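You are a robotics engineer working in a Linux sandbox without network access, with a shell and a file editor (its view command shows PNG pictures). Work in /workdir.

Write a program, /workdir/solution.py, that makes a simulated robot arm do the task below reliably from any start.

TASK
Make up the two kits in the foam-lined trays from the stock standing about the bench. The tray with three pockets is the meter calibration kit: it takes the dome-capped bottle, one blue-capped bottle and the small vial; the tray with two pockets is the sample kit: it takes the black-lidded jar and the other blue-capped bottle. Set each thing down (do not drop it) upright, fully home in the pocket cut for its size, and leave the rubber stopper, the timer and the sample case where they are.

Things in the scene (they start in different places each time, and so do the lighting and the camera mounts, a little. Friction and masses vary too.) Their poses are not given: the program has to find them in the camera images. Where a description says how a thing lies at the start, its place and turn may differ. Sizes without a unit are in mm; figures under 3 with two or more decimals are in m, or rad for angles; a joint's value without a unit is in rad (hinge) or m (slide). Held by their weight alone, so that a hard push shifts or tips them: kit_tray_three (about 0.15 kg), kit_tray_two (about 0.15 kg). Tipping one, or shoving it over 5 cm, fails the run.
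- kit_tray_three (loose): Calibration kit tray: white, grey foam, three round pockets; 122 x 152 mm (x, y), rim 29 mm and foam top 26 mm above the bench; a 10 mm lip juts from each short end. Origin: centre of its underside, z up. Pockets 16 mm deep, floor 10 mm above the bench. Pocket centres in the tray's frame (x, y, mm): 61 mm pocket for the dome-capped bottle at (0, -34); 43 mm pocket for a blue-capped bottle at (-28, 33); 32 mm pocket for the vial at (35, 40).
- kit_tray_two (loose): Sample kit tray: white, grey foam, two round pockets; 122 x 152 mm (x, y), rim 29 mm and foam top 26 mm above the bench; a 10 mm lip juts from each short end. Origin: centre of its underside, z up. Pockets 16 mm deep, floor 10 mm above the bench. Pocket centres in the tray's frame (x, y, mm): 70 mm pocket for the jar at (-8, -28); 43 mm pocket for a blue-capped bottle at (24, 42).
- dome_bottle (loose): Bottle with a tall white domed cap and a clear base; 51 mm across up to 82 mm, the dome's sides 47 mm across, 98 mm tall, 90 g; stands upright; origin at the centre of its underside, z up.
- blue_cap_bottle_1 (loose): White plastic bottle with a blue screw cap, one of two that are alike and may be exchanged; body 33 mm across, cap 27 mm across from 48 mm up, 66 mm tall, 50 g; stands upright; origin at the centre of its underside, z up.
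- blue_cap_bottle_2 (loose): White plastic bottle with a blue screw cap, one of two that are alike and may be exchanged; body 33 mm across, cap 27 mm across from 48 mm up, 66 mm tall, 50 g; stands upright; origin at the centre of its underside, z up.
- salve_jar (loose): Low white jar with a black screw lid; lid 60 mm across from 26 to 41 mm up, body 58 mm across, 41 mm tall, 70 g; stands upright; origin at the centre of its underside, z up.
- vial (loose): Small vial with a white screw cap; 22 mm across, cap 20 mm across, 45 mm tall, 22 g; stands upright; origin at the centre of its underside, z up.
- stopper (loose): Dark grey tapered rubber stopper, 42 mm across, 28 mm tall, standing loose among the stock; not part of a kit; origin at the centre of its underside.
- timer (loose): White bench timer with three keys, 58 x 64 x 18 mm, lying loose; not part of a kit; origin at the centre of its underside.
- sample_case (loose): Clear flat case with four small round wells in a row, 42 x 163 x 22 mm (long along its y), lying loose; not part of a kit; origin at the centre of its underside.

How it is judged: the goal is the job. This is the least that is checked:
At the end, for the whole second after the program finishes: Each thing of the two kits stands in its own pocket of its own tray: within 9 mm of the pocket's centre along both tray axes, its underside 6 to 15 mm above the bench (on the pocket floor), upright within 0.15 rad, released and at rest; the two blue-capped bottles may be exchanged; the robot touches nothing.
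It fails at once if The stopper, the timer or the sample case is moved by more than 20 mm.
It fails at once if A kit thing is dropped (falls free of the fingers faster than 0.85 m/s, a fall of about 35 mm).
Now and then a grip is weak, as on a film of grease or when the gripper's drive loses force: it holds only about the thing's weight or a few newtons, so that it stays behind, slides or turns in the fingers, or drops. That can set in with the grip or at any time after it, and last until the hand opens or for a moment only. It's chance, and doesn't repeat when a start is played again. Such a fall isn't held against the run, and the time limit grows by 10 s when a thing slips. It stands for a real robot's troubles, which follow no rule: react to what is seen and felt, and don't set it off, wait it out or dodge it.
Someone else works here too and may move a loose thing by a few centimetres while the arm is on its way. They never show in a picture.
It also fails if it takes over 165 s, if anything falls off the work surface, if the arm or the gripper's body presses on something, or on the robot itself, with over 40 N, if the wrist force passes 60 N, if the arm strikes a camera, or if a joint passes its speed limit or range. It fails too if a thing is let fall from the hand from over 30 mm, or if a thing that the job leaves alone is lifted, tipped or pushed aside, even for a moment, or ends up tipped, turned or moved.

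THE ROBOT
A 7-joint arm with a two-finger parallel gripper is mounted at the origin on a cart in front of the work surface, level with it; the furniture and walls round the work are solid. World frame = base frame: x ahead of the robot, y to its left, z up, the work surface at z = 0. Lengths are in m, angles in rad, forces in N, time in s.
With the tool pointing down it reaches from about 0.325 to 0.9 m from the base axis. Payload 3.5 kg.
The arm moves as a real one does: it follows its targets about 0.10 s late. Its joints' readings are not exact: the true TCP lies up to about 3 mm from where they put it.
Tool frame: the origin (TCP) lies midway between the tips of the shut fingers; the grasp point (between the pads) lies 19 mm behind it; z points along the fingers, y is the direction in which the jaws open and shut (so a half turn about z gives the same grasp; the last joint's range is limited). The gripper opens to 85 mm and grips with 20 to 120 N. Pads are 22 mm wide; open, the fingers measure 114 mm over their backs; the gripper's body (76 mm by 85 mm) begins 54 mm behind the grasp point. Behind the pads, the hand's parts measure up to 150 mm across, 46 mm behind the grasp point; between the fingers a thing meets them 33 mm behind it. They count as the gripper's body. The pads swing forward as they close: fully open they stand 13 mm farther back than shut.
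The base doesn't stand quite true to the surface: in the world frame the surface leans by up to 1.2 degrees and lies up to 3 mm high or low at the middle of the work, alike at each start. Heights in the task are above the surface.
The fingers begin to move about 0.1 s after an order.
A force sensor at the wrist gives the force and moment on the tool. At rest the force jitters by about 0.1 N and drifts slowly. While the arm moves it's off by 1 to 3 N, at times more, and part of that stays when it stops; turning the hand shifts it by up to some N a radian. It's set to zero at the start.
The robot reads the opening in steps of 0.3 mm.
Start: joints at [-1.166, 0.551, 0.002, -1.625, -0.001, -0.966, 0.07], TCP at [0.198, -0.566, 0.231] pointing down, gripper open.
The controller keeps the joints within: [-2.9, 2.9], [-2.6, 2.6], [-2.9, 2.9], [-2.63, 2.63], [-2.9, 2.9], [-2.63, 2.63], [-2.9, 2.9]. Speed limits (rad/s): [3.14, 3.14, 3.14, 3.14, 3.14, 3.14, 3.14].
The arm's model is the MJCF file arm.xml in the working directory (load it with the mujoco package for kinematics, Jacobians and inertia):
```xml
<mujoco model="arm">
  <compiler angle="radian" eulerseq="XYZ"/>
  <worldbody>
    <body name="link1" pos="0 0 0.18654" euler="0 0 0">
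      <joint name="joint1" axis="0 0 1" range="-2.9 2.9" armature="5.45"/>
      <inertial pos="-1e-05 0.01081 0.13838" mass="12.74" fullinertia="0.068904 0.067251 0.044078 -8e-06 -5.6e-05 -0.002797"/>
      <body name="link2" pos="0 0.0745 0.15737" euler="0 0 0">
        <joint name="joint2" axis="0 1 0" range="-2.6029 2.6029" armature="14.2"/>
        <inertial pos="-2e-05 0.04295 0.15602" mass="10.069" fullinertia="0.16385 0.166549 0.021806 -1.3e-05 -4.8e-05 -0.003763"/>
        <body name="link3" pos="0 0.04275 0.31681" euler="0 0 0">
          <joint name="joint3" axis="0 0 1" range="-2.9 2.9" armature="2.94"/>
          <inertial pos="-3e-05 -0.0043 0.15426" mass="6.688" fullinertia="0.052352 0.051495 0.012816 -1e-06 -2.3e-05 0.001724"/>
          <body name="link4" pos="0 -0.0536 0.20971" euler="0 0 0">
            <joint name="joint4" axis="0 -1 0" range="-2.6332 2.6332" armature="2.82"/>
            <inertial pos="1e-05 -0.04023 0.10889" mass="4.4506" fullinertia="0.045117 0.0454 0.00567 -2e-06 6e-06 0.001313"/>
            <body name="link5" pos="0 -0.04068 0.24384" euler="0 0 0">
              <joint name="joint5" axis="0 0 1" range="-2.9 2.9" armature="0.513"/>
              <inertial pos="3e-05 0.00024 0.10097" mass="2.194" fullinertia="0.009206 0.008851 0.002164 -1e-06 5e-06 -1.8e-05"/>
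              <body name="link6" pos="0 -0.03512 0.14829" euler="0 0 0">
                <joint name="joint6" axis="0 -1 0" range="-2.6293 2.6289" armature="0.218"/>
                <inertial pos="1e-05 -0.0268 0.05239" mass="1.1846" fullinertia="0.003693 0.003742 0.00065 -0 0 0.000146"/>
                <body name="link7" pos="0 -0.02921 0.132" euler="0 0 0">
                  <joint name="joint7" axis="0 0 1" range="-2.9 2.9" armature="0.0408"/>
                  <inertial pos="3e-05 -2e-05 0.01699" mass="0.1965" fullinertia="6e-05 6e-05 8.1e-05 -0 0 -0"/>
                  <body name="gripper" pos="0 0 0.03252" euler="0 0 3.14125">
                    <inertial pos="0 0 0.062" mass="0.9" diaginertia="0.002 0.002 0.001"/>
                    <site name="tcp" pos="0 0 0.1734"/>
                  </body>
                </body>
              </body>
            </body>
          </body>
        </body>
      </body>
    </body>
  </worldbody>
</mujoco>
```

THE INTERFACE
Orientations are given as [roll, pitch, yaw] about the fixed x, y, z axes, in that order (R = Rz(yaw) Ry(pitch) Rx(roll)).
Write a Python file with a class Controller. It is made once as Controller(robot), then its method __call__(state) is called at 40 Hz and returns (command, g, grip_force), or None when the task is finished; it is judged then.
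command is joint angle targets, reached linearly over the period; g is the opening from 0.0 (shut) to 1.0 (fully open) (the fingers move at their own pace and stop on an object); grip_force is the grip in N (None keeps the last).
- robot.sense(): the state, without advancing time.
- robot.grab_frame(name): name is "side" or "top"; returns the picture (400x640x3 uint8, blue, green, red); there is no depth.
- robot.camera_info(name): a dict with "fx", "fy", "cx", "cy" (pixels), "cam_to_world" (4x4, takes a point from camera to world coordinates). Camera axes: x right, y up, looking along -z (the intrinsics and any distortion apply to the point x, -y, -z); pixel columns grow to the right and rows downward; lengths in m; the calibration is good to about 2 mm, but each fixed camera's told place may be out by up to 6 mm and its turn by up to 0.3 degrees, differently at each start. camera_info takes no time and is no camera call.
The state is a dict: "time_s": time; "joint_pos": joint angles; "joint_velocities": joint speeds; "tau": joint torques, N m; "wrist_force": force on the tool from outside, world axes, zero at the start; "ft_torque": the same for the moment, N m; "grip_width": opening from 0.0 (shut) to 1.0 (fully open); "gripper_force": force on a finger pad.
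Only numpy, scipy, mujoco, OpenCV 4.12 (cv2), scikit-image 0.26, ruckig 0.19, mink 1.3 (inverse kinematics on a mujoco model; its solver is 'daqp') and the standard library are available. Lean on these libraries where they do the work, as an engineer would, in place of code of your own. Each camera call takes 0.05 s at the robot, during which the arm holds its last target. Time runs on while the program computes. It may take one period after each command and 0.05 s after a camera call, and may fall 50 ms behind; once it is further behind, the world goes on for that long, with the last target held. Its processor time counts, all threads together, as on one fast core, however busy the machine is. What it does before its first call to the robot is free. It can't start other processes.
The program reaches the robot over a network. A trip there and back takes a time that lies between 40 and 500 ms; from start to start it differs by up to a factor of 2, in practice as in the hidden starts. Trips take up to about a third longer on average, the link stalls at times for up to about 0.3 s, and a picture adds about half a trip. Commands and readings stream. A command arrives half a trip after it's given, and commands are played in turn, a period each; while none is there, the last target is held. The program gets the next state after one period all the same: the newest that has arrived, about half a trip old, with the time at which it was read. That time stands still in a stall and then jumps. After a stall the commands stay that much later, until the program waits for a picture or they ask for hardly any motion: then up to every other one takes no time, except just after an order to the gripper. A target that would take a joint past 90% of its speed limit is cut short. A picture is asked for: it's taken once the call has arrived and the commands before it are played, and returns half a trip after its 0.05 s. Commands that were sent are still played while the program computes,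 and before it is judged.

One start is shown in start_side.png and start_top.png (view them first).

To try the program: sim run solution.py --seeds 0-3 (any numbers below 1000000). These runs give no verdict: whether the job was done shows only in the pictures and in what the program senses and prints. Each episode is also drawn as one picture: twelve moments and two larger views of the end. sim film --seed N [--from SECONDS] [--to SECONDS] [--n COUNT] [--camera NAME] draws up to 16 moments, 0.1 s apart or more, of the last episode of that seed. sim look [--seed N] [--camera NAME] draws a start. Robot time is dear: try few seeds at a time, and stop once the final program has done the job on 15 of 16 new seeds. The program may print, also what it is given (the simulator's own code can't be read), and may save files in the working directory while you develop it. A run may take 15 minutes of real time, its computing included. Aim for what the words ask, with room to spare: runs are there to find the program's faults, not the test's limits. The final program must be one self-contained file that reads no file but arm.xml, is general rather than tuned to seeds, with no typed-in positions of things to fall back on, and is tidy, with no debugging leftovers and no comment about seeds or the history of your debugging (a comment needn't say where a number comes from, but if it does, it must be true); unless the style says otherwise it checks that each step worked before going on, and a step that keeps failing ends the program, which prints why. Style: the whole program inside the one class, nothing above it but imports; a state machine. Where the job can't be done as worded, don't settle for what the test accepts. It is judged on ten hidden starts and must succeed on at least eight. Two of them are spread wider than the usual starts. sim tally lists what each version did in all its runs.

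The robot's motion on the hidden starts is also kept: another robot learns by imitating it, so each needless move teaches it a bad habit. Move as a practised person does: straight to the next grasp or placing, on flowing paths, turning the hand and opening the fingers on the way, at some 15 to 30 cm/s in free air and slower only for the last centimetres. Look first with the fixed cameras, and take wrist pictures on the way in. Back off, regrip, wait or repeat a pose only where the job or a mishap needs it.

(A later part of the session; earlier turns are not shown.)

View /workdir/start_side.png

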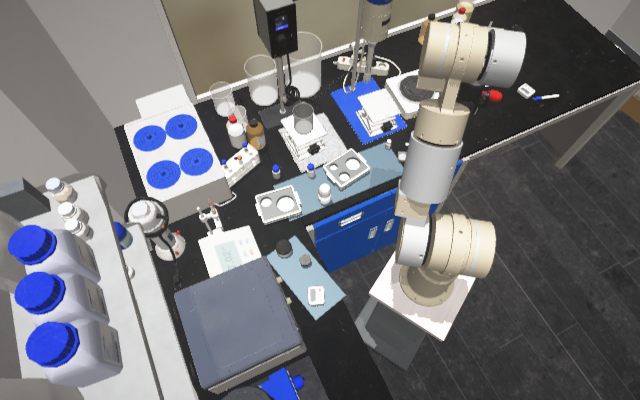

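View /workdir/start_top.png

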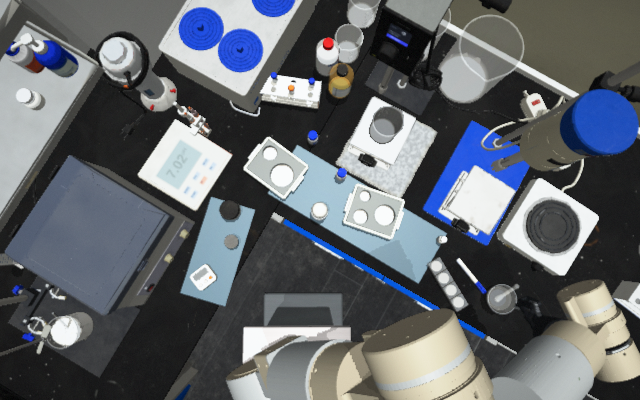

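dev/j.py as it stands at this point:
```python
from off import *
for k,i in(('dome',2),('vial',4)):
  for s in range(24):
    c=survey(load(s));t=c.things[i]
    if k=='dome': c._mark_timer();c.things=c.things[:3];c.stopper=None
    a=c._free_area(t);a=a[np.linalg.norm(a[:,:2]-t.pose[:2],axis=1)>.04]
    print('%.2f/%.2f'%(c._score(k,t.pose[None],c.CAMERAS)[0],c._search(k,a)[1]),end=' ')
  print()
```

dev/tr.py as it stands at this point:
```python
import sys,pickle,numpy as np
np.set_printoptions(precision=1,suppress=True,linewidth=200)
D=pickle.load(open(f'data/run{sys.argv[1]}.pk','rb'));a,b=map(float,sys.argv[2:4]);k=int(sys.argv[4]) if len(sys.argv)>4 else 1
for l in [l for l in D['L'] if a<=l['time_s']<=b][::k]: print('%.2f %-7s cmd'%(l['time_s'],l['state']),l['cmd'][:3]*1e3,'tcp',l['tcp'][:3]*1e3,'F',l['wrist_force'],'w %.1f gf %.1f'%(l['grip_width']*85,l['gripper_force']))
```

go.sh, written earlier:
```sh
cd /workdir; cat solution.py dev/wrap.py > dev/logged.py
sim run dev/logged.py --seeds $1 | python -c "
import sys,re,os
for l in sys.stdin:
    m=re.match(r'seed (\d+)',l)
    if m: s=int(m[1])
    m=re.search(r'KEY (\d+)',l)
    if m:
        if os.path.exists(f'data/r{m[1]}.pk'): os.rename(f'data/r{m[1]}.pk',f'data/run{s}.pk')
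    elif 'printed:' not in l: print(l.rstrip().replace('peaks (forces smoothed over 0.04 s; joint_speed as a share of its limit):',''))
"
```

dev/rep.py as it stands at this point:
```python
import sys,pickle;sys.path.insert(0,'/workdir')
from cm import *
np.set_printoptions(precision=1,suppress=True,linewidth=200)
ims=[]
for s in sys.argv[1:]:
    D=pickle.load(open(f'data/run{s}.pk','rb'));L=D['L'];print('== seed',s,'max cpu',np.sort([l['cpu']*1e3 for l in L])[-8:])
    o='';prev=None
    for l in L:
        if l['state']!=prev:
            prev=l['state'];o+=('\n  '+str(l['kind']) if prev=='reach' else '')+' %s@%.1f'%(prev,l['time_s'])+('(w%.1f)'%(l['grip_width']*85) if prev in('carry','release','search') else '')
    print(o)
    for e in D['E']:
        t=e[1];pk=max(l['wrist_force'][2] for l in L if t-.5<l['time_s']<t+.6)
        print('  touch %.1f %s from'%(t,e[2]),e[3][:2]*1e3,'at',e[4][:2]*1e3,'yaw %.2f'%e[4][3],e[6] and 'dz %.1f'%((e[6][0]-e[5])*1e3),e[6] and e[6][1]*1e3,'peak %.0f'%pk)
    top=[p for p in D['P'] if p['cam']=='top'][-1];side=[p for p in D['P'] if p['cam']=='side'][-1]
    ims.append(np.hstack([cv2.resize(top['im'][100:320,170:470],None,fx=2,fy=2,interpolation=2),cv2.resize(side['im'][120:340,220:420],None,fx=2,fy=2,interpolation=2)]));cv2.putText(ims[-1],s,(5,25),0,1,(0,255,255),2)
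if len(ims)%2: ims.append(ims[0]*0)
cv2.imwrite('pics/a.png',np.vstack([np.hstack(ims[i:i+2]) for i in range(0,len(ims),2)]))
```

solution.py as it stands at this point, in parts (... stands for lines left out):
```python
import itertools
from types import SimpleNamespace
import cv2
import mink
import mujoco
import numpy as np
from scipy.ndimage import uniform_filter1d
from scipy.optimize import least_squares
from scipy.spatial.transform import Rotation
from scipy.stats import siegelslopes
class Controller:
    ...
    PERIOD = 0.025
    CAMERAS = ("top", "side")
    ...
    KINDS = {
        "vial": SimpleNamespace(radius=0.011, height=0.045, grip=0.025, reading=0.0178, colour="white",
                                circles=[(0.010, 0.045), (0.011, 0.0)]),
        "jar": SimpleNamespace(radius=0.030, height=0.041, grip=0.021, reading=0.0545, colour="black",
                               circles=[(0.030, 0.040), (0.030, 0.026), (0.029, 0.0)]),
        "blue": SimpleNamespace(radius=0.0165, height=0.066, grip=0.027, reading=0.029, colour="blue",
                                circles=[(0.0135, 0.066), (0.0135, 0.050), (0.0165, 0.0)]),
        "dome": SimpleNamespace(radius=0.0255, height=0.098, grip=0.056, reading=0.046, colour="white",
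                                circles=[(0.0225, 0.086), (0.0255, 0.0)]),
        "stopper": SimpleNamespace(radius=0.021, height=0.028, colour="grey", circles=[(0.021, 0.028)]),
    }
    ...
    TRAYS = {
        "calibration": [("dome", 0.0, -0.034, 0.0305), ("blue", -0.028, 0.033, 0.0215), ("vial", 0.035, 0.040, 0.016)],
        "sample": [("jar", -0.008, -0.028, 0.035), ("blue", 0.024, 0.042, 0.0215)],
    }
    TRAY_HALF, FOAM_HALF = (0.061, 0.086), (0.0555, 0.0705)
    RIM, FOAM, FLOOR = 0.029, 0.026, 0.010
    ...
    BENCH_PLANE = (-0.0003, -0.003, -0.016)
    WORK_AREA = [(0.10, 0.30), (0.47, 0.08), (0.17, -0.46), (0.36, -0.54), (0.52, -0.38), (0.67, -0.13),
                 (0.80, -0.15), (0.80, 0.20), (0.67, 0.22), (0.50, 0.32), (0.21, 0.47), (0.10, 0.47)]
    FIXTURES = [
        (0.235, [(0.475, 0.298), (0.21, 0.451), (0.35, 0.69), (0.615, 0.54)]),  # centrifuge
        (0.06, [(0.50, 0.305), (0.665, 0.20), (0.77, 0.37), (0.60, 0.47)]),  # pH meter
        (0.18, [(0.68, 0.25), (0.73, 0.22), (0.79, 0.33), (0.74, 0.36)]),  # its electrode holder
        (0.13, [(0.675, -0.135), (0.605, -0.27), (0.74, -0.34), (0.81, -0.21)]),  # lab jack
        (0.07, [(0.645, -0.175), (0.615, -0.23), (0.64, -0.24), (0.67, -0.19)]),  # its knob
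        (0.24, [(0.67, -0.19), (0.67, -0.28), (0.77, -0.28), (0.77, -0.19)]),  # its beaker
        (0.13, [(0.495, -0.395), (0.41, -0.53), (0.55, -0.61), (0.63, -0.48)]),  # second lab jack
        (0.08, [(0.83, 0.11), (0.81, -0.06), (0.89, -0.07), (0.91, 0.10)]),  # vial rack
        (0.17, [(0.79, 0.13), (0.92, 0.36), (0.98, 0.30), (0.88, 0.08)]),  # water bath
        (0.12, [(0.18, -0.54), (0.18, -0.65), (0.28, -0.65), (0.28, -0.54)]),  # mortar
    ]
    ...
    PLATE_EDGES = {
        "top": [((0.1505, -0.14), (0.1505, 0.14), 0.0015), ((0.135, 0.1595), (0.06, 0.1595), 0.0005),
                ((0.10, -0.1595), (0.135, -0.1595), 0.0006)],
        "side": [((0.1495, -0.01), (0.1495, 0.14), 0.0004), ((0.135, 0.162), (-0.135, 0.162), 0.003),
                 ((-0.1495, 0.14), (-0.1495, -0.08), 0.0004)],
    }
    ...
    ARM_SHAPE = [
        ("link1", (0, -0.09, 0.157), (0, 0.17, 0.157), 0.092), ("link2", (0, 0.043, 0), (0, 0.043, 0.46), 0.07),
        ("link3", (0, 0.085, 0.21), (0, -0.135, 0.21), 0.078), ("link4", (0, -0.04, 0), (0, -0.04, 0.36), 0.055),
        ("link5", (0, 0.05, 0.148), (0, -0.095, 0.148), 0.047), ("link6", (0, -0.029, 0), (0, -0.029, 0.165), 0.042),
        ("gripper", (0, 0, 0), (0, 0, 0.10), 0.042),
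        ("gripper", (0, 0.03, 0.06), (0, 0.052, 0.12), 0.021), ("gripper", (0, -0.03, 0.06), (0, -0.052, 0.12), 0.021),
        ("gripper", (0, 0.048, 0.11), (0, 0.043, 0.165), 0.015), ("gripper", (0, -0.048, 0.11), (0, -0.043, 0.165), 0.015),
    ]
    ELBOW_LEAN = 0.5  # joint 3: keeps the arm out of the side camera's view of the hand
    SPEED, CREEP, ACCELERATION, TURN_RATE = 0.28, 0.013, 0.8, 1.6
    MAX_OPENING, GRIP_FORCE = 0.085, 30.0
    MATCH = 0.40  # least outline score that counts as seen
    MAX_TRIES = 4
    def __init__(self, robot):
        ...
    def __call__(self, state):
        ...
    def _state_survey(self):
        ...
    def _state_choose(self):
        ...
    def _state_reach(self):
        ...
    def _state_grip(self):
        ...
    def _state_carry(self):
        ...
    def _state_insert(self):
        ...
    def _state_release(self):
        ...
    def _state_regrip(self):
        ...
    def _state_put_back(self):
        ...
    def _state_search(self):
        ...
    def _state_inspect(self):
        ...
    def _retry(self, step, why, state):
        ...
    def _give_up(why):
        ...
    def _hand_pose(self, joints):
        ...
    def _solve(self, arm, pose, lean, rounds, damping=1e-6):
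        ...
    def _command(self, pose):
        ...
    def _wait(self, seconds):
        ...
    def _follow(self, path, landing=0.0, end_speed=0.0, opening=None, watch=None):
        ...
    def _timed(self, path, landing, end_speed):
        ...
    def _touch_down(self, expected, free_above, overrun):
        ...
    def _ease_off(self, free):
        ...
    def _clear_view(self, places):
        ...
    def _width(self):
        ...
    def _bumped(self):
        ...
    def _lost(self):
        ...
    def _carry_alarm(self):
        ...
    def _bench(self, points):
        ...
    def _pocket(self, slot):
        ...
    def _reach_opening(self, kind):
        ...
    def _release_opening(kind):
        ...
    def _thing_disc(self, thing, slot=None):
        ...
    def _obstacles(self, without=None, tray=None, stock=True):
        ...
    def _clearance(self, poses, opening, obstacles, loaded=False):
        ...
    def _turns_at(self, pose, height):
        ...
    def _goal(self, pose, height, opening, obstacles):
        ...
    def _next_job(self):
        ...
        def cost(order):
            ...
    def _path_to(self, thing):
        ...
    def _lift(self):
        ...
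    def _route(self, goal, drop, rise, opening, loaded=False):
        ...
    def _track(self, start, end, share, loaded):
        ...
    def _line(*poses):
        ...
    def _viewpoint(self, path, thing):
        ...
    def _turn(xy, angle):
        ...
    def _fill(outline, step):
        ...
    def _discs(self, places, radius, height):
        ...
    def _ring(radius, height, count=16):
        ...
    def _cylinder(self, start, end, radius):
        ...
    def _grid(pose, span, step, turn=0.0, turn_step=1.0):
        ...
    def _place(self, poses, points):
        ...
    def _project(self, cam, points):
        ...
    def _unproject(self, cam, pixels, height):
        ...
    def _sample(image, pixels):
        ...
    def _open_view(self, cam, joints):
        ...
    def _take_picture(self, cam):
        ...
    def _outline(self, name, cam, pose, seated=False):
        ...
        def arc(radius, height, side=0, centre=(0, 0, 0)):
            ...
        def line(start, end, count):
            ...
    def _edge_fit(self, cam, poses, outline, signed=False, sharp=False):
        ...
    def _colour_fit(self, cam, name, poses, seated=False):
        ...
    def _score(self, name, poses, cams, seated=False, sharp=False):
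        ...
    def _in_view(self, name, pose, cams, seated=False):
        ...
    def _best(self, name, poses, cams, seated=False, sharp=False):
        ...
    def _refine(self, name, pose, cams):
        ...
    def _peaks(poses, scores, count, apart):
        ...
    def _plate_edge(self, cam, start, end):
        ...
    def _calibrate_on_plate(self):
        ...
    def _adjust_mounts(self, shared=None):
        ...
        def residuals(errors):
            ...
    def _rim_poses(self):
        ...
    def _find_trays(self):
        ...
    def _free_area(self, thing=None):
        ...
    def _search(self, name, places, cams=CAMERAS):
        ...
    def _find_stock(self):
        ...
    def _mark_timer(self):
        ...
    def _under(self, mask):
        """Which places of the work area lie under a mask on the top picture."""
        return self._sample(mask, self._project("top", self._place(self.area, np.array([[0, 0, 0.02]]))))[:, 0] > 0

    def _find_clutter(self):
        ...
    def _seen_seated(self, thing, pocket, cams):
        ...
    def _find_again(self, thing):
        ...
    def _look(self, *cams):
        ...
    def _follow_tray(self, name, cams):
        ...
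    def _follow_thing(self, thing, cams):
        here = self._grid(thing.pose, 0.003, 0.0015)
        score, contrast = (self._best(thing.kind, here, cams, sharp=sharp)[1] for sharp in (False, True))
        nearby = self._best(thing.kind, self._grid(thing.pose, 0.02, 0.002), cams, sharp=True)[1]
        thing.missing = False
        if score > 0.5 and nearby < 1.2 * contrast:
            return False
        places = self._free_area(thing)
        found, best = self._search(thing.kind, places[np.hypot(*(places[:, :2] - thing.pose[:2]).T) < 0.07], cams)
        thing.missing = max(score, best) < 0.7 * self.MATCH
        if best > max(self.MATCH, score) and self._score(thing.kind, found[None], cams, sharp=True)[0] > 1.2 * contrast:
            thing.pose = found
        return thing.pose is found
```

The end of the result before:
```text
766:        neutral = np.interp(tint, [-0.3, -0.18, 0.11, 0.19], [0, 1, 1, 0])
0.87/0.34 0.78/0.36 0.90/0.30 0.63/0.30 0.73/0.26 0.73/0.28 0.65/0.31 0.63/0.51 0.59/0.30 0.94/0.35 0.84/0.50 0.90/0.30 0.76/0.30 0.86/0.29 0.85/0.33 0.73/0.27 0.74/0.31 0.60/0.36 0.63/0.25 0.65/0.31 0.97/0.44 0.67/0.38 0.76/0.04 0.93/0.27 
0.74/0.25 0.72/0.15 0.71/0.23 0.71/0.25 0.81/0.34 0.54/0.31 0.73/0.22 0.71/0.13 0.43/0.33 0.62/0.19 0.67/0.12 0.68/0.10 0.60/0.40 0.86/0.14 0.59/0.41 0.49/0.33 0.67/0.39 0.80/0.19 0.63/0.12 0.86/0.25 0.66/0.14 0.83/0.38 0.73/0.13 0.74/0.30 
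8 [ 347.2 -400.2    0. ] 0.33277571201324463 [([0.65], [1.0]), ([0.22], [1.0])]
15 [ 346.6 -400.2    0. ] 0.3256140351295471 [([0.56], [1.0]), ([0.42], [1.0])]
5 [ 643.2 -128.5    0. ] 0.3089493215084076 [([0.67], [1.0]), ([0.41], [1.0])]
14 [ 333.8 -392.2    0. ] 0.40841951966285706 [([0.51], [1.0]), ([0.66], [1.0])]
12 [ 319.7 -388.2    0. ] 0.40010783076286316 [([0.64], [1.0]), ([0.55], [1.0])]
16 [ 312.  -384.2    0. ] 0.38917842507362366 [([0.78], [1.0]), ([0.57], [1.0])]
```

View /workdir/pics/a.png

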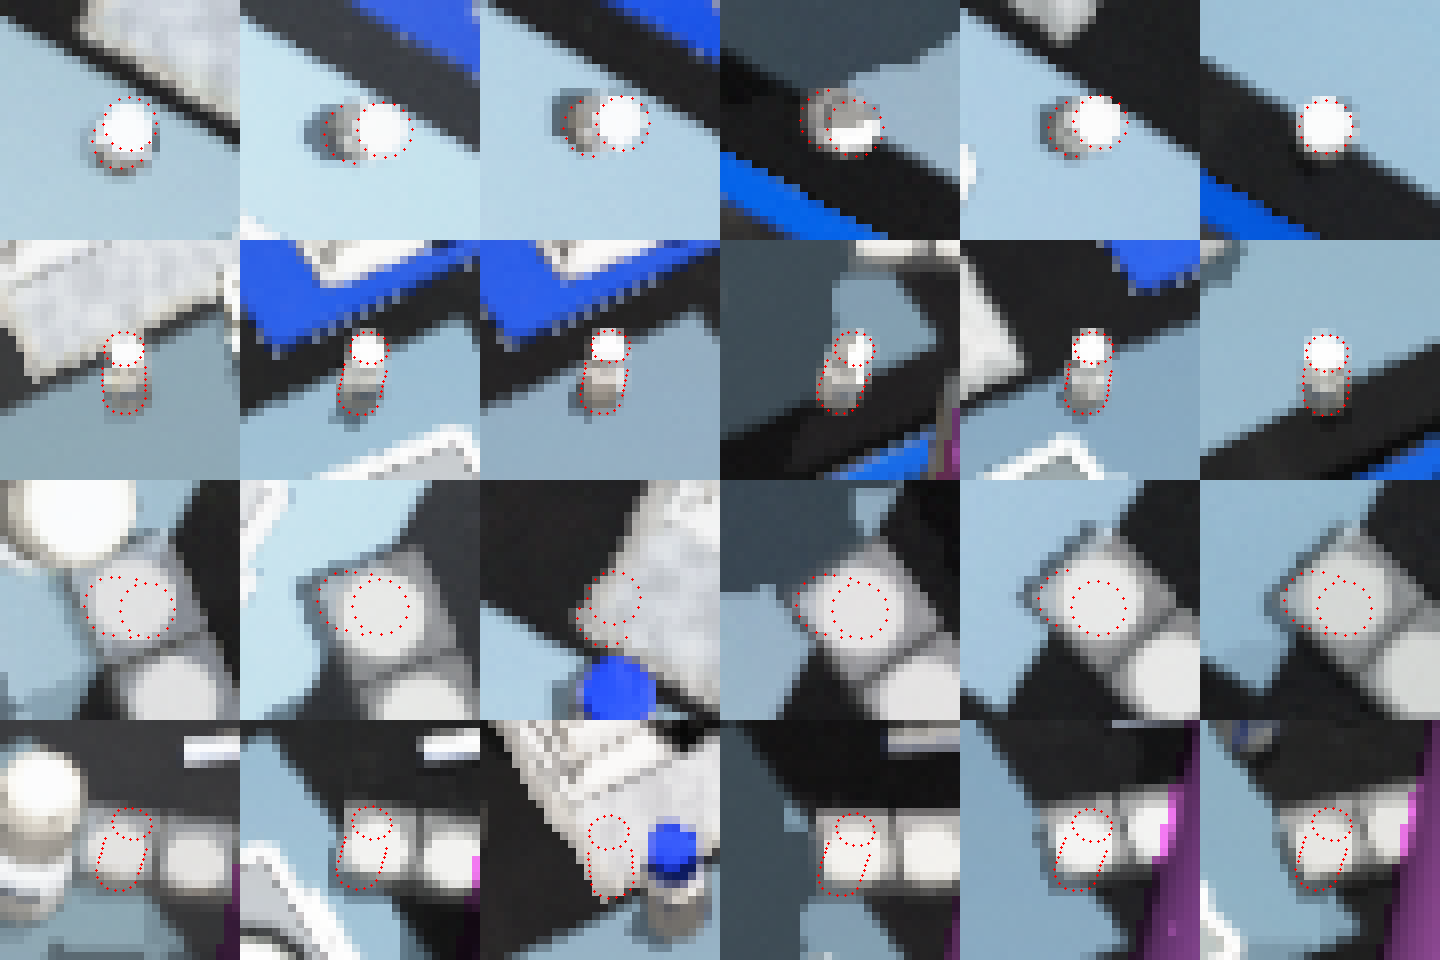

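```bash
cd /workdir; python - <<'E'
s=open('/workdir/solution.py').read()
def rep(a,b):
    global s
    assert a in s,a
    s=s.replace(a,b)
rep('''        """Which places of the work area lie under a mask on the top picture."""
        return self._sample(mask, self._project("top", self._place(self.area, np.array([[0, 0, 0.02]]))))[:, 0] > 0''','''        """The places of the work area where something low would show within a mask on the top picture."""
        levels = np.array([[0, 0, 0.02], [0, 0, 0.045]])
        return self._sample(mask, self._project("top", self._place(self.area, levels))).any(1)''')
rep("thing.missing = max(score, best) < 0.7 * self.MATCH","thing.missing = score < 0.15 and best <= self.MATCH")
open('/workdir/solution.py','w').write(s)
E
OMP_NUM_THREADS=1 python dev/j.py | tail -1; sed -i "s/e\[6\] and e\[6\]\[1\]\*1e3/e[6][1]*1e3/" dev/rep.py; bash dev/go.sh 5,8,10,11 | grep -v drawn;  python dev/rep.py 5 8 10 11
```

View /workdir/pics/a.png

```text
0.74/0.25 0.72/0.15 0.71/0.23 0.71/0.25 0.81/0.16 0.54/0.23 0.73/0.22 0.71/0.13 0.43/0.14 0.62/0.19 0.67/0.23 0.68/0.18 0.60/0.23 0.86/0.14 0.59/0.14 0.49/0.16 0.67/0.11 0.80/0.19 0.63/0.18 0.86/0.25 0.66/0.14 0.83/0.35 0.73/0.14 0.74/0.10 
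seed 5: ran (52.01 s, 0.82 s of it while the program computed)
   {'wrist_N': 19.65, 'joint_speed': 0.46}
    30.9 s: the jar slips from the fingers; trying again
    Both kits are made up.
seed 8: ran (30.59 s, 0.62 s of it while the program computed)
   {'wrist_N': 23.2, 'joint_speed': 0.48}; upsets: ['dome_bottle was moved 16 mm at 2.7 s']
    5.3 s: the grip on the dome is weak; trying again
    26.4 s: the grip on the vial is weak; trying again
    Stopped: the vial is lost.
seed 10: ran (50.59 s, 0.58 s of it while the program computed)
   {'wrist_N': 37.03, 'joint_speed': 0.43}
    17.0 s: the grip on the blue is weak; trying again
    Both kits are made up.
seed 11: ran (54.13 s, 0.62 s of it while the program computed)
   {'wrist_N': 19.3, 'joint_speed': 0.53}
    32.7 s: the grip on the dome is weak; trying again
    Both kits are made up.
4 run
== seed 5 max cpu [  43.2   53.9   72.4   80.2   82.8  109.6  238.7 1160. ]

  vial reach@0.0 grip@4.3 carry@4.9(w18.4) insert@6.6 release@9.4(w18.4)
  blue reach@9.5 grip@12.0 carry@12.6(w30.5) insert@14.2 release@17.5(w30.5)
  blue reach@17.7 grip@21.3 carry@21.9(w29.1) insert@24.2 release@26.5(w29.1)
  jar reach@26.7 grip@29.6 carry@30.2(w55.2) search@30.9(w23.4)
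  jar reach@32.5 grip@35.6 carry@36.2(w54.9) insert@37.7 release@40.2(w54.9)
  dome reach@40.4 grip@43.5 carry@44.1(w44.2) insert@46.3 release@48.9(w44.2) inspect@49.1 done@49.9
  touch 9.4 vial from [ 446.  -378.9] at [ 489.2 -157.3] yaw -1.07 dz 0.5 [-9.   1.9] peak 15
  touch 17.5 blue from [ 603.5 -127.7] at [ 428.4 -139.5] yaw -0.95 dz 1.7 [2.9 2.5] peak 20
  touch 26.5 blue from [382.5 221.5] at [728.3  68. ] yaw -0.28 dz -2.5 [-31.9   8.3] peak 12
  touch 40.2 jar from [564.8 189.2] at [656.5  40.1] yaw 0.82 dz 0.0 [-17.3   5.4] peak 16
  touch 48.9 dome from [544.6 -26.9] at [ 428.4 -212.1] yaw 1.76 dz 1.1 [ 2.6 -8.6] peak 21
== seed 8 max cpu [  26.5   29.4   60.2   74.8  113.4  157.8  180.4 1110.9]

  dome reach@0.0 grip@4.4 carry@5.0(w44.0) regrip@5.3 grip@8.2 carry@8.8(w43.7) insert@11.3 release@14.5(w43.7)
  blue reach@14.7 grip@17.6 carry@18.3(w29.7) insert@20.5 release@22.8(w29.7)
  vial reach@23.0 grip@25.4 carry@26.0(w17.6) regrip@26.4 search@26.8(w5.5) done@28.6
  touch 7.8 dome from [ 397.7 -353.7] at [ 397.7 -353.7] yaw -1.25 dz 0.0 [0. 0.] peak 1
  touch 14.5 dome from [ 397.7 -353.7] at [594.5  35. ] yaw -1.24 dz -0.7 [-17.    3.6] peak 23
  touch 22.8 blue from [704.5  49.5] at [ 533.2 -211.5] yaw -0.65 dz 1.5 [-1.2  5.8] peak 23
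  touch 26.8 vial from [ 596.  -132.5] at [ 596.  -132.3] yaw -0.69 dz 27.9 [0. 0.] peak 2
== seed 10 max cpu [  35.1   36.6   37.    37.5   42.5   47.2   59.6 1153.4]

  vial reach@0.0 grip@6.9 carry@7.5(w18.7) insert@10.6 release@13.0(w18.7)
  blue reach@13.2 grip@16.0 carry@16.6(w30.2) regrip@17.0 grip@18.5 carry@19.1(w30.2) insert@20.9 release@22.9(w30.2)
  dome reach@23.1 grip@25.9 carry@26.5(w44.5) insert@28.5 release@30.9(w44.5)
  blue reach@31.1 grip@33.9 carry@34.5(w29.9) insert@36.0 release@38.4(w29.9)
  jar reach@38.6 grip@41.3 carry@41.9(w55.2) insert@44.3 release@47.3(w53.0) inspect@47.5 done@48.5
  touch 13.0 vial from [306.5 300.3] at [652.2  79.6] yaw 1.90 dz -2.4 [-19.7 -12.8] peak 17
  touch 17.8 blue from [695.2 -54.5] at [695.2 -54.5] yaw 1.19 dz 23.0 [-3.5  1.7] peak 27
  touch 22.9 blue from [695.2 -54.5] at [592.8 101.7] yaw 2.05 dz 0.7 [-4.8 -3.8] peak 18
  touch 30.9 dome from [465.2 175.5] at [587.7  29.2] yaw 2.14 dz -0.2 [-6.4 -7. ] peak 15
  touch 38.4 blue from [620.5 -83.7] at [ 513.  -205.8] yaw 2.12 dz 1.0 [-0.1  3.8] peak 20
  touch 47.3 jar from [510.8 -56.3] at [ 460.1 -261.7] yaw 0.58 dz 7.1 [  7.8 -14.7] peak 38
== seed 11 max cpu [  35.3   36.3   36.7   40.3   49.6   54.6   54.7 1176.6]

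  blue reach@0.0 grip@5.5 carry@6.0(w30.5) insert@7.5 release@10.1(w30.5)
  blue reach@10.3 grip@13.4 carry@14.1(w29.9) insert@15.8 release@18.2(w29.9)
  vial reach@18.4 grip@22.7 carry@23.3(w18.7) insert@26.0 release@28.5(w18.7)
  dome reach@28.7 grip@31.7 carry@32.4(w44.5) regrip@32.7 grip@36.0 carry@36.7(w44.2) insert@38.6 release@41.6(w44.2)
  jar reach@41.8 grip@44.5 carry@45.1(w55.5) insert@47.3 release@50.8(w55.5) inspect@51.0 done@51.9
  touch 10.1 blue from [ 584.  -139.7] at [ 481.  -216.1] yaw -1.23 dz 1.1 [-1.7 -0.7] peak 20
  touch 18.2 blue from [682.  -59.5] at [567.1 110.9] yaw -1.10 dz 0.7 [ 0.  -0.8] peak 17
  touch 28.5 vial from [381.5 291.5] at [624.9  85. ] yaw 2.22 dz -1.6 [-2.6 -7.7] peak 19
  touch 35.7 dome from [445.7 196.5] at [445.7 196.5] yaw 2.25 dz 0.0 [0. 0.] peak 1
  touch 41.6 dome from [445.7 196.5] at [557.3  39. ] yaw 2.26 dz -0.3 [-10.4 -10.2] peak 18
  touch 50.8 jar from [514.3 -73.2] at [ 410.5 -247.1] yaw 1.20 dz 1.1 [16.4 -1.3] peak 18
```

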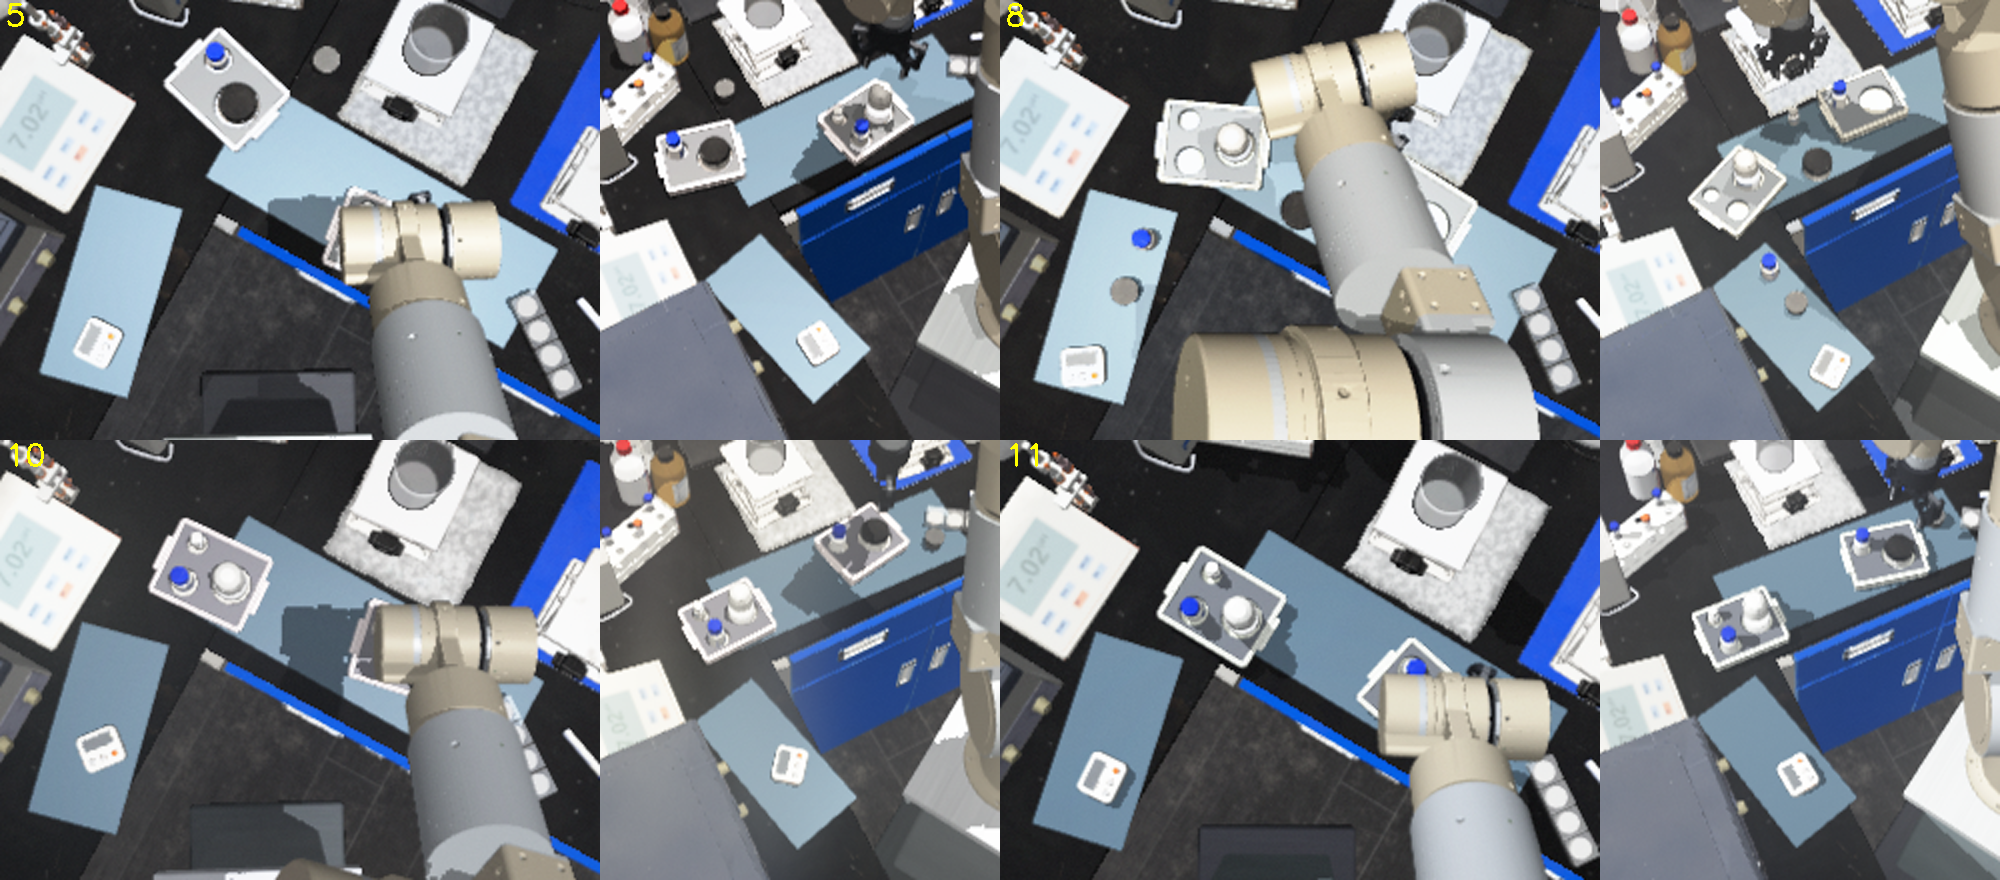

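```bash
cd /workdir; t(){ python dev/tr.py $@ | sed 's/ cmd \[.*\( [ 0-9.]*\)\] tcp/ cz\1 tcp/'; echo; }; t 10 41.8 47.5 5; t 10 16.6 18.6 3; t 5 30.1 31 2; t 8 26 27 2; t 11 32.4 36 8
```

```text
41.81 grip    cz 20.1 tcp [510.8 -56.5  20.1] F [ 0.7 -0.7 -0.2] w 58.8 gf 0.0
41.93 carry   cz 21.9 tcp [511.5 -56.4  20.6] F [0.7 0.5 8.5] w 55.2 gf 32.8
42.06 carry   cz 33.4 tcp [511.5 -56.4  20.6] F [0.3 0.4 9.9] w 55.2 gf 33.0
42.19 carry   cz 56.8 tcp [511.5 -56.3  20.6] F [ 0.7 -1.2  3.5] w 55.2 gf 32.1
42.28 carry   cz 80.7 tcp [510.3 -55.6  21.6] F [ 0.9 -0.2 -1.9] w 55.2 gf 31.4
42.43 carry   cz 99.3 tcp [509.5 -55.9  36.8] F [ 0.6  0.6 -1.5] w 55.2 gf 31.4
42.56 carry   cz 113.3 tcp [510.  -58.6  62. ] F [ 0.7 -0.6 -0.8] w 55.2 gf 31.4
42.67 carry   cz 121.7 tcp [508.3 -66.2  84.5] F [ 0.5 -0.3 -1.6] w 53.0 gf 33.3
42.81 carry   cz 123.4 tcp [504.7 -80.5 103.6] F [ 1.   0.7 -0.5] w 53.0 gf 33.3
42.92 carry   cz 129.3 tcp [500.6 -97.8 115.9] F [ 0.5  1.  -0.6] w 53.0 gf 33.3
43.05 carry   cz  tcp [ 495.1 -119.5  123.3] F [-0.1 -1.9 -0.1] w 53.0 gf 33.3
43.17 carry   cz 142.2 tcp [ 493.6 -123.   124.1] F [ 0.9 -0.  -1.8] w 53.0 gf 33.3
43.31 carry   cz 142.8 tcp [ 492.1 -127.4  130.6] F [ 1.1  1.4 -1.3] w 53.0 gf 33.3
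43.43 carry   cz  tcp [ 489.6 -146.3  139.9] F [ 1.7  0.8 -0.2] w 53.0 gf 33.3
43.56 carry   cz 128.2 tcp [ 481.7 -175.6  143.5] F [-0.2 -0.7 -0.6] w 53.0 gf 33.3
43.67 carry   cz 110.4 tcp [ 476.  -200.   143.8] F [ 0.6 -1.3 -0.3] w 53.0 gf 33.3
43.81 carry   cz 91.6 tcp [ 469.1 -227.1  138.5] F [ 0.7 -1.2 -0.2] w 53.0 gf 33.3
43.92 carry   cz 79.6 tcp [ 464.5 -245.4  127.1] F [ 0.  -0.3 -0.5] w 53.0 gf 33.3
44.06 carry   cz 71.9 tcp [ 461.2 -259.2  107.3] F [-0.8 -0.8 -2. ] w 53.0 gf 33.3
44.18 carry   cz 67.4 tcp [ 458.7 -262.9   88.7] F [-0.  -1.1 -1.8] w 53.0 gf 33.3
44.31 insert  cz 65.7 tcp [ 459.1 -263.2   77.7] F [-0.1 -0.5 -1. ] w 53.0 gf 33.3
44.43 insert  cz 64.1 tcp [ 459.8 -262.6   71.1] F [ 0.2 -1.3 -0.5] w 53.0 gf 33.3
44.55 insert  cz 62.5 tcp [ 459.9 -262.1   67.5] F [ 0.3 -0.7 -1.1] w 53.0 gf 33.3
44.66 insert  cz 60.8 tcp [ 460.3 -262.1   66.2] F [ 0.9 -0.5 -0.4] w 53.0 gf 33.3
44.81 insert  cz 59.8 tcp [ 460.3 -262.    64.2] F [ 1.1 -0.4 -0.4] w 53.0 gf 33.3
44.93 insert  cz 59.4 tcp [ 460.2 -261.9   62.3] F [ 0.5 -0.6 -0.8] w 53.0 gf 33.3
45.06 insert  cz 58.4 tcp [ 460.1 -261.8   60.6] F [ 0.7 -0.7 -0.8] w 53.0 gf 33.3
45.18 insert  cz 56.9 tcp [ 460.  -261.7   59.7] F [ 0.5 -0.4 -1. ] w 53.0 gf 33.3
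45.31 insert  cz 55.6 tcp [ 460.3 -261.8   59.4] F [ 0.7 -0.5 -0.5] w 53.0 gf 33.3
45.43 insert  cz 54.6 tcp [ 460.1 -261.8   58.2] F [ 0.4 -0.5 -0.6] w 53.0 gf 33.3
45.55 insert  cz 53.4 tcp [ 460.1 -261.7   56.6] F [ 0.6 -0.7 -0.4] w 53.0 gf 33.3
45.68 insert  cz 51.7 tcp [ 460.  -261.7   55.3] F [ 0.2 -0.6 -0.6] w 53.0 gf 33.3
45.80 insert  cz 50.7 tcp [ 460.1 -261.7   54.5] F [ 0.4 -0.3 -0.8] w 53.0 gf 33.3
45.92 insert  cz 49.7 tcp [ 460.1 -261.8   53.2] F [ 0.7 -0.4 -0.7] w 53.0 gf 33.3
46.07 insert  cz 48.3 tcp [ 460.  -261.7   51.3] F [ 0.2 -0.4 -0.8] w 53.0 gf 33.3
46.18 insert  cz 46.7 tcp [ 460.1 -261.7   50.4] F [ 0.5 -0.9 -0.9] w 53.0 gf 33.3
46.30 insert  cz 45.9 tcp [ 460.1 -261.8   49.6] F [ 0.5 -0.6 -0.5] w 53.0 gf 33.3
46.43 insert  cz 44.6 tcp [ 460.2 -261.7   47.9] F [ 0.6 -0.6 -0.6] w 53.0 gf 33.3
46.56 insert  cz  tcp [ 460.  -261.6   46.4] F [ 0.5 -0.4 -0.8] w 53.0 gf 33.3
46.67 insert  cz 41.9 tcp [ 460.  -261.8   45.7] F [ 0.7 -0.5 -0.7] w 53.0 gf 33.3
46.81 insert  cz  tcp [ 460.2 -261.7   44.3] F [ 0.4 -0.7 -0.6] w 53.0 gf 33.3
46.93 insert  cz 39.6 tcp [ 460.3 -261.4   42.6] F [ 0.8 -0.8 -0.7] w 53.0 gf 33.3
47.07 insert  cz  tcp [ 459.9 -261.8   41.6] F [ 0.8 -1.  -0.8] w 53.0 gf 33.3
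47.18 insert  cz 37.1 tcp [ 460.  -261.9   40.8] F [ 0.8 -0.1  0.7] w 53.0 gf 33.5
47.30 insert  cz 40.6 tcp [ 460.7 -262.2   40.3] F [-1.9  2.  17. ] w 53.0 gf 36.2
47.43 release cz 40.6 tcp [ 461.4 -262.8   40.1] F [-3.6  3.7 34.3] w 53.0 gf 39.2

16.62 grip    cz 25.5 tcp [695.9 -54.6  26.1] F [ 1.8 -0.   0.2] w 30.2 gf 29.6
16.70 carry   cz 26.4 tcp [695.7 -54.6  26. ] F [ 0.9 -0.1  2.8] w 30.2 gf 29.9
16.77 carry   cz 30.4 tcp [695.7 -54.7  26. ] F [ 0.3 -0.2  3.5] w 30.2 gf 30.0
16.84 carry   cz 38.8 tcp [695.7 -54.6  25.9] F [ 0.7 -0.5  2.4] w 30.2 gf 30.0
16.93 carry   cz 46.9 tcp [695.3 -54.6  25.5] F [ 1.1 -0.4  0.3] w 31.6 gf 3.0
16.98 regrip  cz 49.2 tcp [695.2 -54.3  25.5] F [ 0.7 -0.7 -0. ] w 31.9 gf 2.2
17.07 regrip  cz 49.2 tcp [694.4 -53.7  26.2] F [ 0.9  0.1 -0.8] w 31.9 gf 1.9
17.13 regrip  cz 49.2 tcp [693.7 -54.1  29.5] F [ 0.3 -0.8 -1. ] w 31.9 gf 0.8
17.23 regrip  cz 49.2 tcp [694.4 -54.6  40.9] F [0.5 0.1 0.9] w 27.5 gf 1.7
17.30 regrip  cz 48.9 tcp [696.4 -54.8  49.6] F [0.5 0.1 0.8] w 24.7 gf 32.7
17.38 regrip  cz 47.9 tcp [696.9 -54.8  51.8] F [ 0.8 -0.5  0.6] w 24.7 gf 30.4
17.43 regrip  cz 46.9 tcp [695.8 -54.7  50.7] F [ 1.  -0.9 -0.5] w 24.7 gf 30.4
17.51 regrip  cz  tcp [695.4 -54.7  49.7] F [ 1.2 -0.5 -0.9] w 24.7 gf 30.4
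17.59 regrip  cz  tcp [695.  -54.4  49. ] F [ 0.4 -0.6 -0.7] w 24.7 gf 30.5
17.67 regrip  cz 48.5 tcp [694.9 -54.5  48.5] F [ 0.  -0.2  7. ] w 24.7 gf 31.4
17.73 regrip  cz 48.5 tcp [695.1 -54.3  48.4] F [-1.3  0.1 10.1] w 24.7 gf 31.7
17.82 regrip  cz 48.5 tcp [695.3 -54.3  48.4] F [-3.9  1.4 19.3] w 24.7 gf 32.8
17.90 regrip  cz 48.5 tcp [695.4 -54.3  48.3] F [-5.9  2.2 26.3] w 24.7 gf 33.6
17.98 regrip  cz 48.5 tcp [695.4 -54.3  48.3] F [-4.   1.5 19.7] w 24.7 gf 32.8
18.04 regrip  cz 48.5 tcp [695.5 -54.6  48.5] F [-0.2 -0.   4.8] w 24.7 gf 31.1
18.12 regrip  cz 47.6 tcp [695.3 -54.7  48.2] F [ 0.3 -0.7  0.1] w 29.7 gf 0.0
18.20 regrip  cz 43.6 tcp [695.2 -54.6  48. ] F [ 0.5 -0.8 -0.4] w 40.4 gf 0.0
18.27 regrip  cz  tcp [695.4 -54.7  48.4] F [ 0.7 -0.8  0.2] w 51.6 gf 0.0
18.35 regrip  cz  tcp [695.2 -54.4  48. ] F [ 0.8 -0.3 -0.5] w 62.6 gf 0.0
18.43 regrip  cz  tcp [695.4 -54.5  48.3] F [ 0.8 -0.5  0.3] w 65.1 gf 0.0
18.50 regrip  cz 25.5 tcp [696.  -54.1  46.9] F [ 0.7 -0.8  0.3] w 65.1 gf 0.0
18.57 grip    cz 25.5 tcp [696.2 -54.3  41.7] F [ 0.2 -0.4  0.2] w 65.1 gf 0.0

30.11 grip    cz  tcp [563.  185.7  16.3] F [-1.1 -0.2  2. ] w 58.8 gf 0.8
30.17 carry   cz 16.2 tcp [563.8 186.   17. ] F [ 1.7 -0.7  0.2] w 55.2 gf 31.6
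30.20 carry   cz  tcp [563.6 186.   16.6] F [-0.2 -1.  16.8] w 55.2 gf 34.3
30.26 carry   cz 19.2 tcp [563.7 186.   16.8] F [ 0.4 -0.4  4.8] w 55.2 gf 32.3
30.32 carry   cz 23.2 tcp [563.7 186.   16.7] F [ 0.2 -0.6  6.2] w 55.2 gf 32.6
30.38 carry   cz 29.3 tcp [563.7 186.   16.7] F [-0.5 -0.8  8.4] w 55.2 gf 32.9
30.43 carry   cz 36.9 tcp [563.7 186.1  16.7] F [ 0.3 -1.1  6.2] w 55.2 gf 32.6
30.47 carry   cz 45.1 tcp [563.7 186.1  16.7] F [-0.1 -1.6  6.6] w 55.2 gf 32.6
30.52 carry   cz 52.8 tcp [563.6 186.1  17.1] F [ 0.3 -0.9  6.1] w 55.2 gf 24.8
30.57 carry   cz  tcp [563.2 186.1  18.4] F [ 0.6 -0.7  3.9] w 55.2 gf 14.8
30.62 carry   cz 60.6 tcp [562.5 185.8  21.2] F [ 0.8 -1.   0.2] w 55.2 gf 2.6
30.67 carry   cz 61.2 tcp [561.6 185.5  26.1] F [ 0.1 -0.3  0. ] w 53.6 gf 3.3
30.72 carry   cz 62.1 tcp [561.7 185.2  33.5] F [ 0.6 -0.4 -0.3] w 46.7 gf 0.0
30.77 carry   cz 63.6 tcp [562.4 184.8  42.2] F [0.4 0.1 0.1] w 39.0 gf 0.0
30.81 carry   cz 64.8 tcp [563.9 183.6  49.6] F [-0.1  0.   1.4] w 32.4 gf 0.0
30.87 search  cz 65.1 tcp [567.6 180.5  58.3] F [ 0.2 -0.5  2.2] w 23.4 gf 0.0
30.92 search  cz 65.1 tcp [570.1 177.5  62.4] F [ 0.5 -1.5  1.3] w 15.4 gf 0.0
30.97 search  cz 65.1 tcp [570.4 176.1  63.4] F [ 0.6 -1.6  0.3] w 7.1 gf 0.0

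26.02 carry   cz 25.5 tcp [ 596.3 -132.6   25.3] F [0.7 0.3 6.2] w 17.6 gf 32.2
26.06 carry   cz 26.9 tcp [ 596.5 -132.6   25.4] F [ 1.2 -0.2  1.2] w 17.6 gf 31.4
26.06 carry   cz 29.9 tcp [ 596.5 -132.6   25.4] F [ 1.2 -0.2  1.2] w 17.6 gf 31.4
26.06 carry   cz  tcp [ 596.5 -132.6   25.4] F [ 1.2 -0.2  1.2] w 17.6 gf 31.4
26.06 carry   cz 42.1 tcp [ 596.5 -132.6   25.4] F [ 1.2 -0.2  1.2] w 17.6 gf 31.4
26.27 carry   cz 48.9 tcp [ 596.2 -132.5   25.2] F [ 0.9 -0.   0.4] w 19.5 gf 1.6
26.32 carry   cz 53.1 tcp [ 595.9 -132.5   25.1] F [0.7 0.2 0.1] w 19.8 gf 0.7
26.38 regrip  cz 53.9 tcp [ 595.9 -132.5   25. ] F [ 1.  -0.2 -0.2] w 20.1 gf 0.4
26.43 regrip  cz 53.9 tcp [ 596.  -132.3   25.1] F [ 0.9 -0.   0.2] w 20.1 gf 0.4
26.47 regrip  cz 53.9 tcp [ 596.  -132.    25.1] F [ 1.1 -0.  -0.1] w 19.8 gf 0.4
26.52 regrip  cz 53.9 tcp [ 595.3 -131.9   26. ] F [ 1.   0.5 -0.7] w 19.8 gf 0.5
26.57 regrip  cz 53.9 tcp [ 594.8 -132.1   29.6] F [ 0.3  0.7 -1.4] w 19.0 gf 0.8
26.62 regrip  cz 53.9 tcp [ 594.6 -132.1   35.2] F [ 0.8  0.4 -1.1] w 18.7 gf 0.5
26.68 regrip  cz 53.6 tcp [ 595.  -132.3   42.6] F [1.1 0.9 0.1] w 17.3 gf 0.0
26.73 regrip  cz  tcp [ 596.  -132.7   50. ] F [0.7 0.4 1.5] w 9.6 gf 0.0
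26.77 search  cz  tcp [ 597.5 -133.    55.1] F [0.8 0.2 2. ] w 1.6 gf 0.0
26.82 search  cz  tcp [ 598.  -132.9   56.7] F [1.4 0.2 0.8] w 0.0 gf 0.0
26.88 search  cz  tcp [ 597.1 -132.8   55.9] F [0.6 0.6 0.1] w 0.0 gf 0.0
26.93 search  cz  tcp [ 596.3 -132.7   54.9] F [ 0.2 -0.2 -0. ] w 0.0 gf 0.0
26.96 search  cz  tcp [ 596.3 -132.6   54.4] F [ 0.9 -0.1  0.3] w 0.0 gf 0.0

32.41 carry   cz 51.4 tcp [446.3 196.9  51.6] F [ 1.2  0.9 13.9] w 44.5 gf 32.4
32.61 carry   cz  tcp [445.9 196.7  51.3] F [0.2 0.9 0.2] w 45.1 gf 7.5
32.81 regrip  cz 70.5 tcp [445.2 196.8  51.9] F [ 0.4  1.1 -0.4] w 45.3 gf 2.1
33.00 regrip  cz 70.5 tcp [446.  196.6  66.9] F [-0.2  1.2  0.3] w 44.2 gf 2.5
33.19 regrip  cz 67.9 tcp [446.6 196.3  71.6] F [-0.2  1.1  1.9] w 42.9 gf 4.9
33.39 regrip  cz 67.1 tcp [445.8 196.3  70.2] F [0.7 0.9 0.9] w 43.7 gf 2.5
33.59 regrip  cz 65.7 tcp [445.3 196.5  67.3] F [0.3 0.7 0.6] w 44.2 gf 2.5
33.81 regrip  cz 63.6 tcp [445.5 196.4  66.9] F [-0.1  0.7  0.3] w 44.2 gf 2.6
34.01 regrip  cz 62.6 tcp [445.6 196.7  65.3] F [-0.   0.2  0.8] w 44.5 gf 2.5
34.21 regrip  cz 60.2 tcp [445.6 196.3  63.3] F [-0.2  0.5  0.6] w 44.5 gf 2.7
34.41 regrip  cz 59.4 tcp [445.7 196.7  62.3] F [-0.2  0.9  1.1] w 44.5 gf 2.7
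34.61 regrip  cz 57.2 tcp [445.7 196.5  59.9] F [0.1 0.8 0.4] w 44.8 gf 2.7
34.81 regrip  cz  tcp [445.7 196.5  59.1] F [0.1 0.8 0.6] w 44.8 gf 2.6
34.98 regrip  cz 54.1 tcp [445.6 196.9  57.1] F [0.3 0.9 0.8] w 45.1 gf 2.6
35.21 regrip  cz 52.7 tcp [445.7 196.4  55.8] F [0.  1.2 0.4] w 45.1 gf 2.7
35.41 regrip  cz 51.7 tcp [445.7 196.6  53.7] F [-0.3  0.9 -0. ] w 45.3 gf 2.7
35.60 regrip  cz 51.2 tcp [445.8 196.1  52.5] F [-0.   1.1  0.5] w 45.3 gf 2.6
35.81 regrip  cz 51.2 tcp [445.8 196.1  51.6] F [0.2 0.6 0.7] w 45.3 gf 2.7
```

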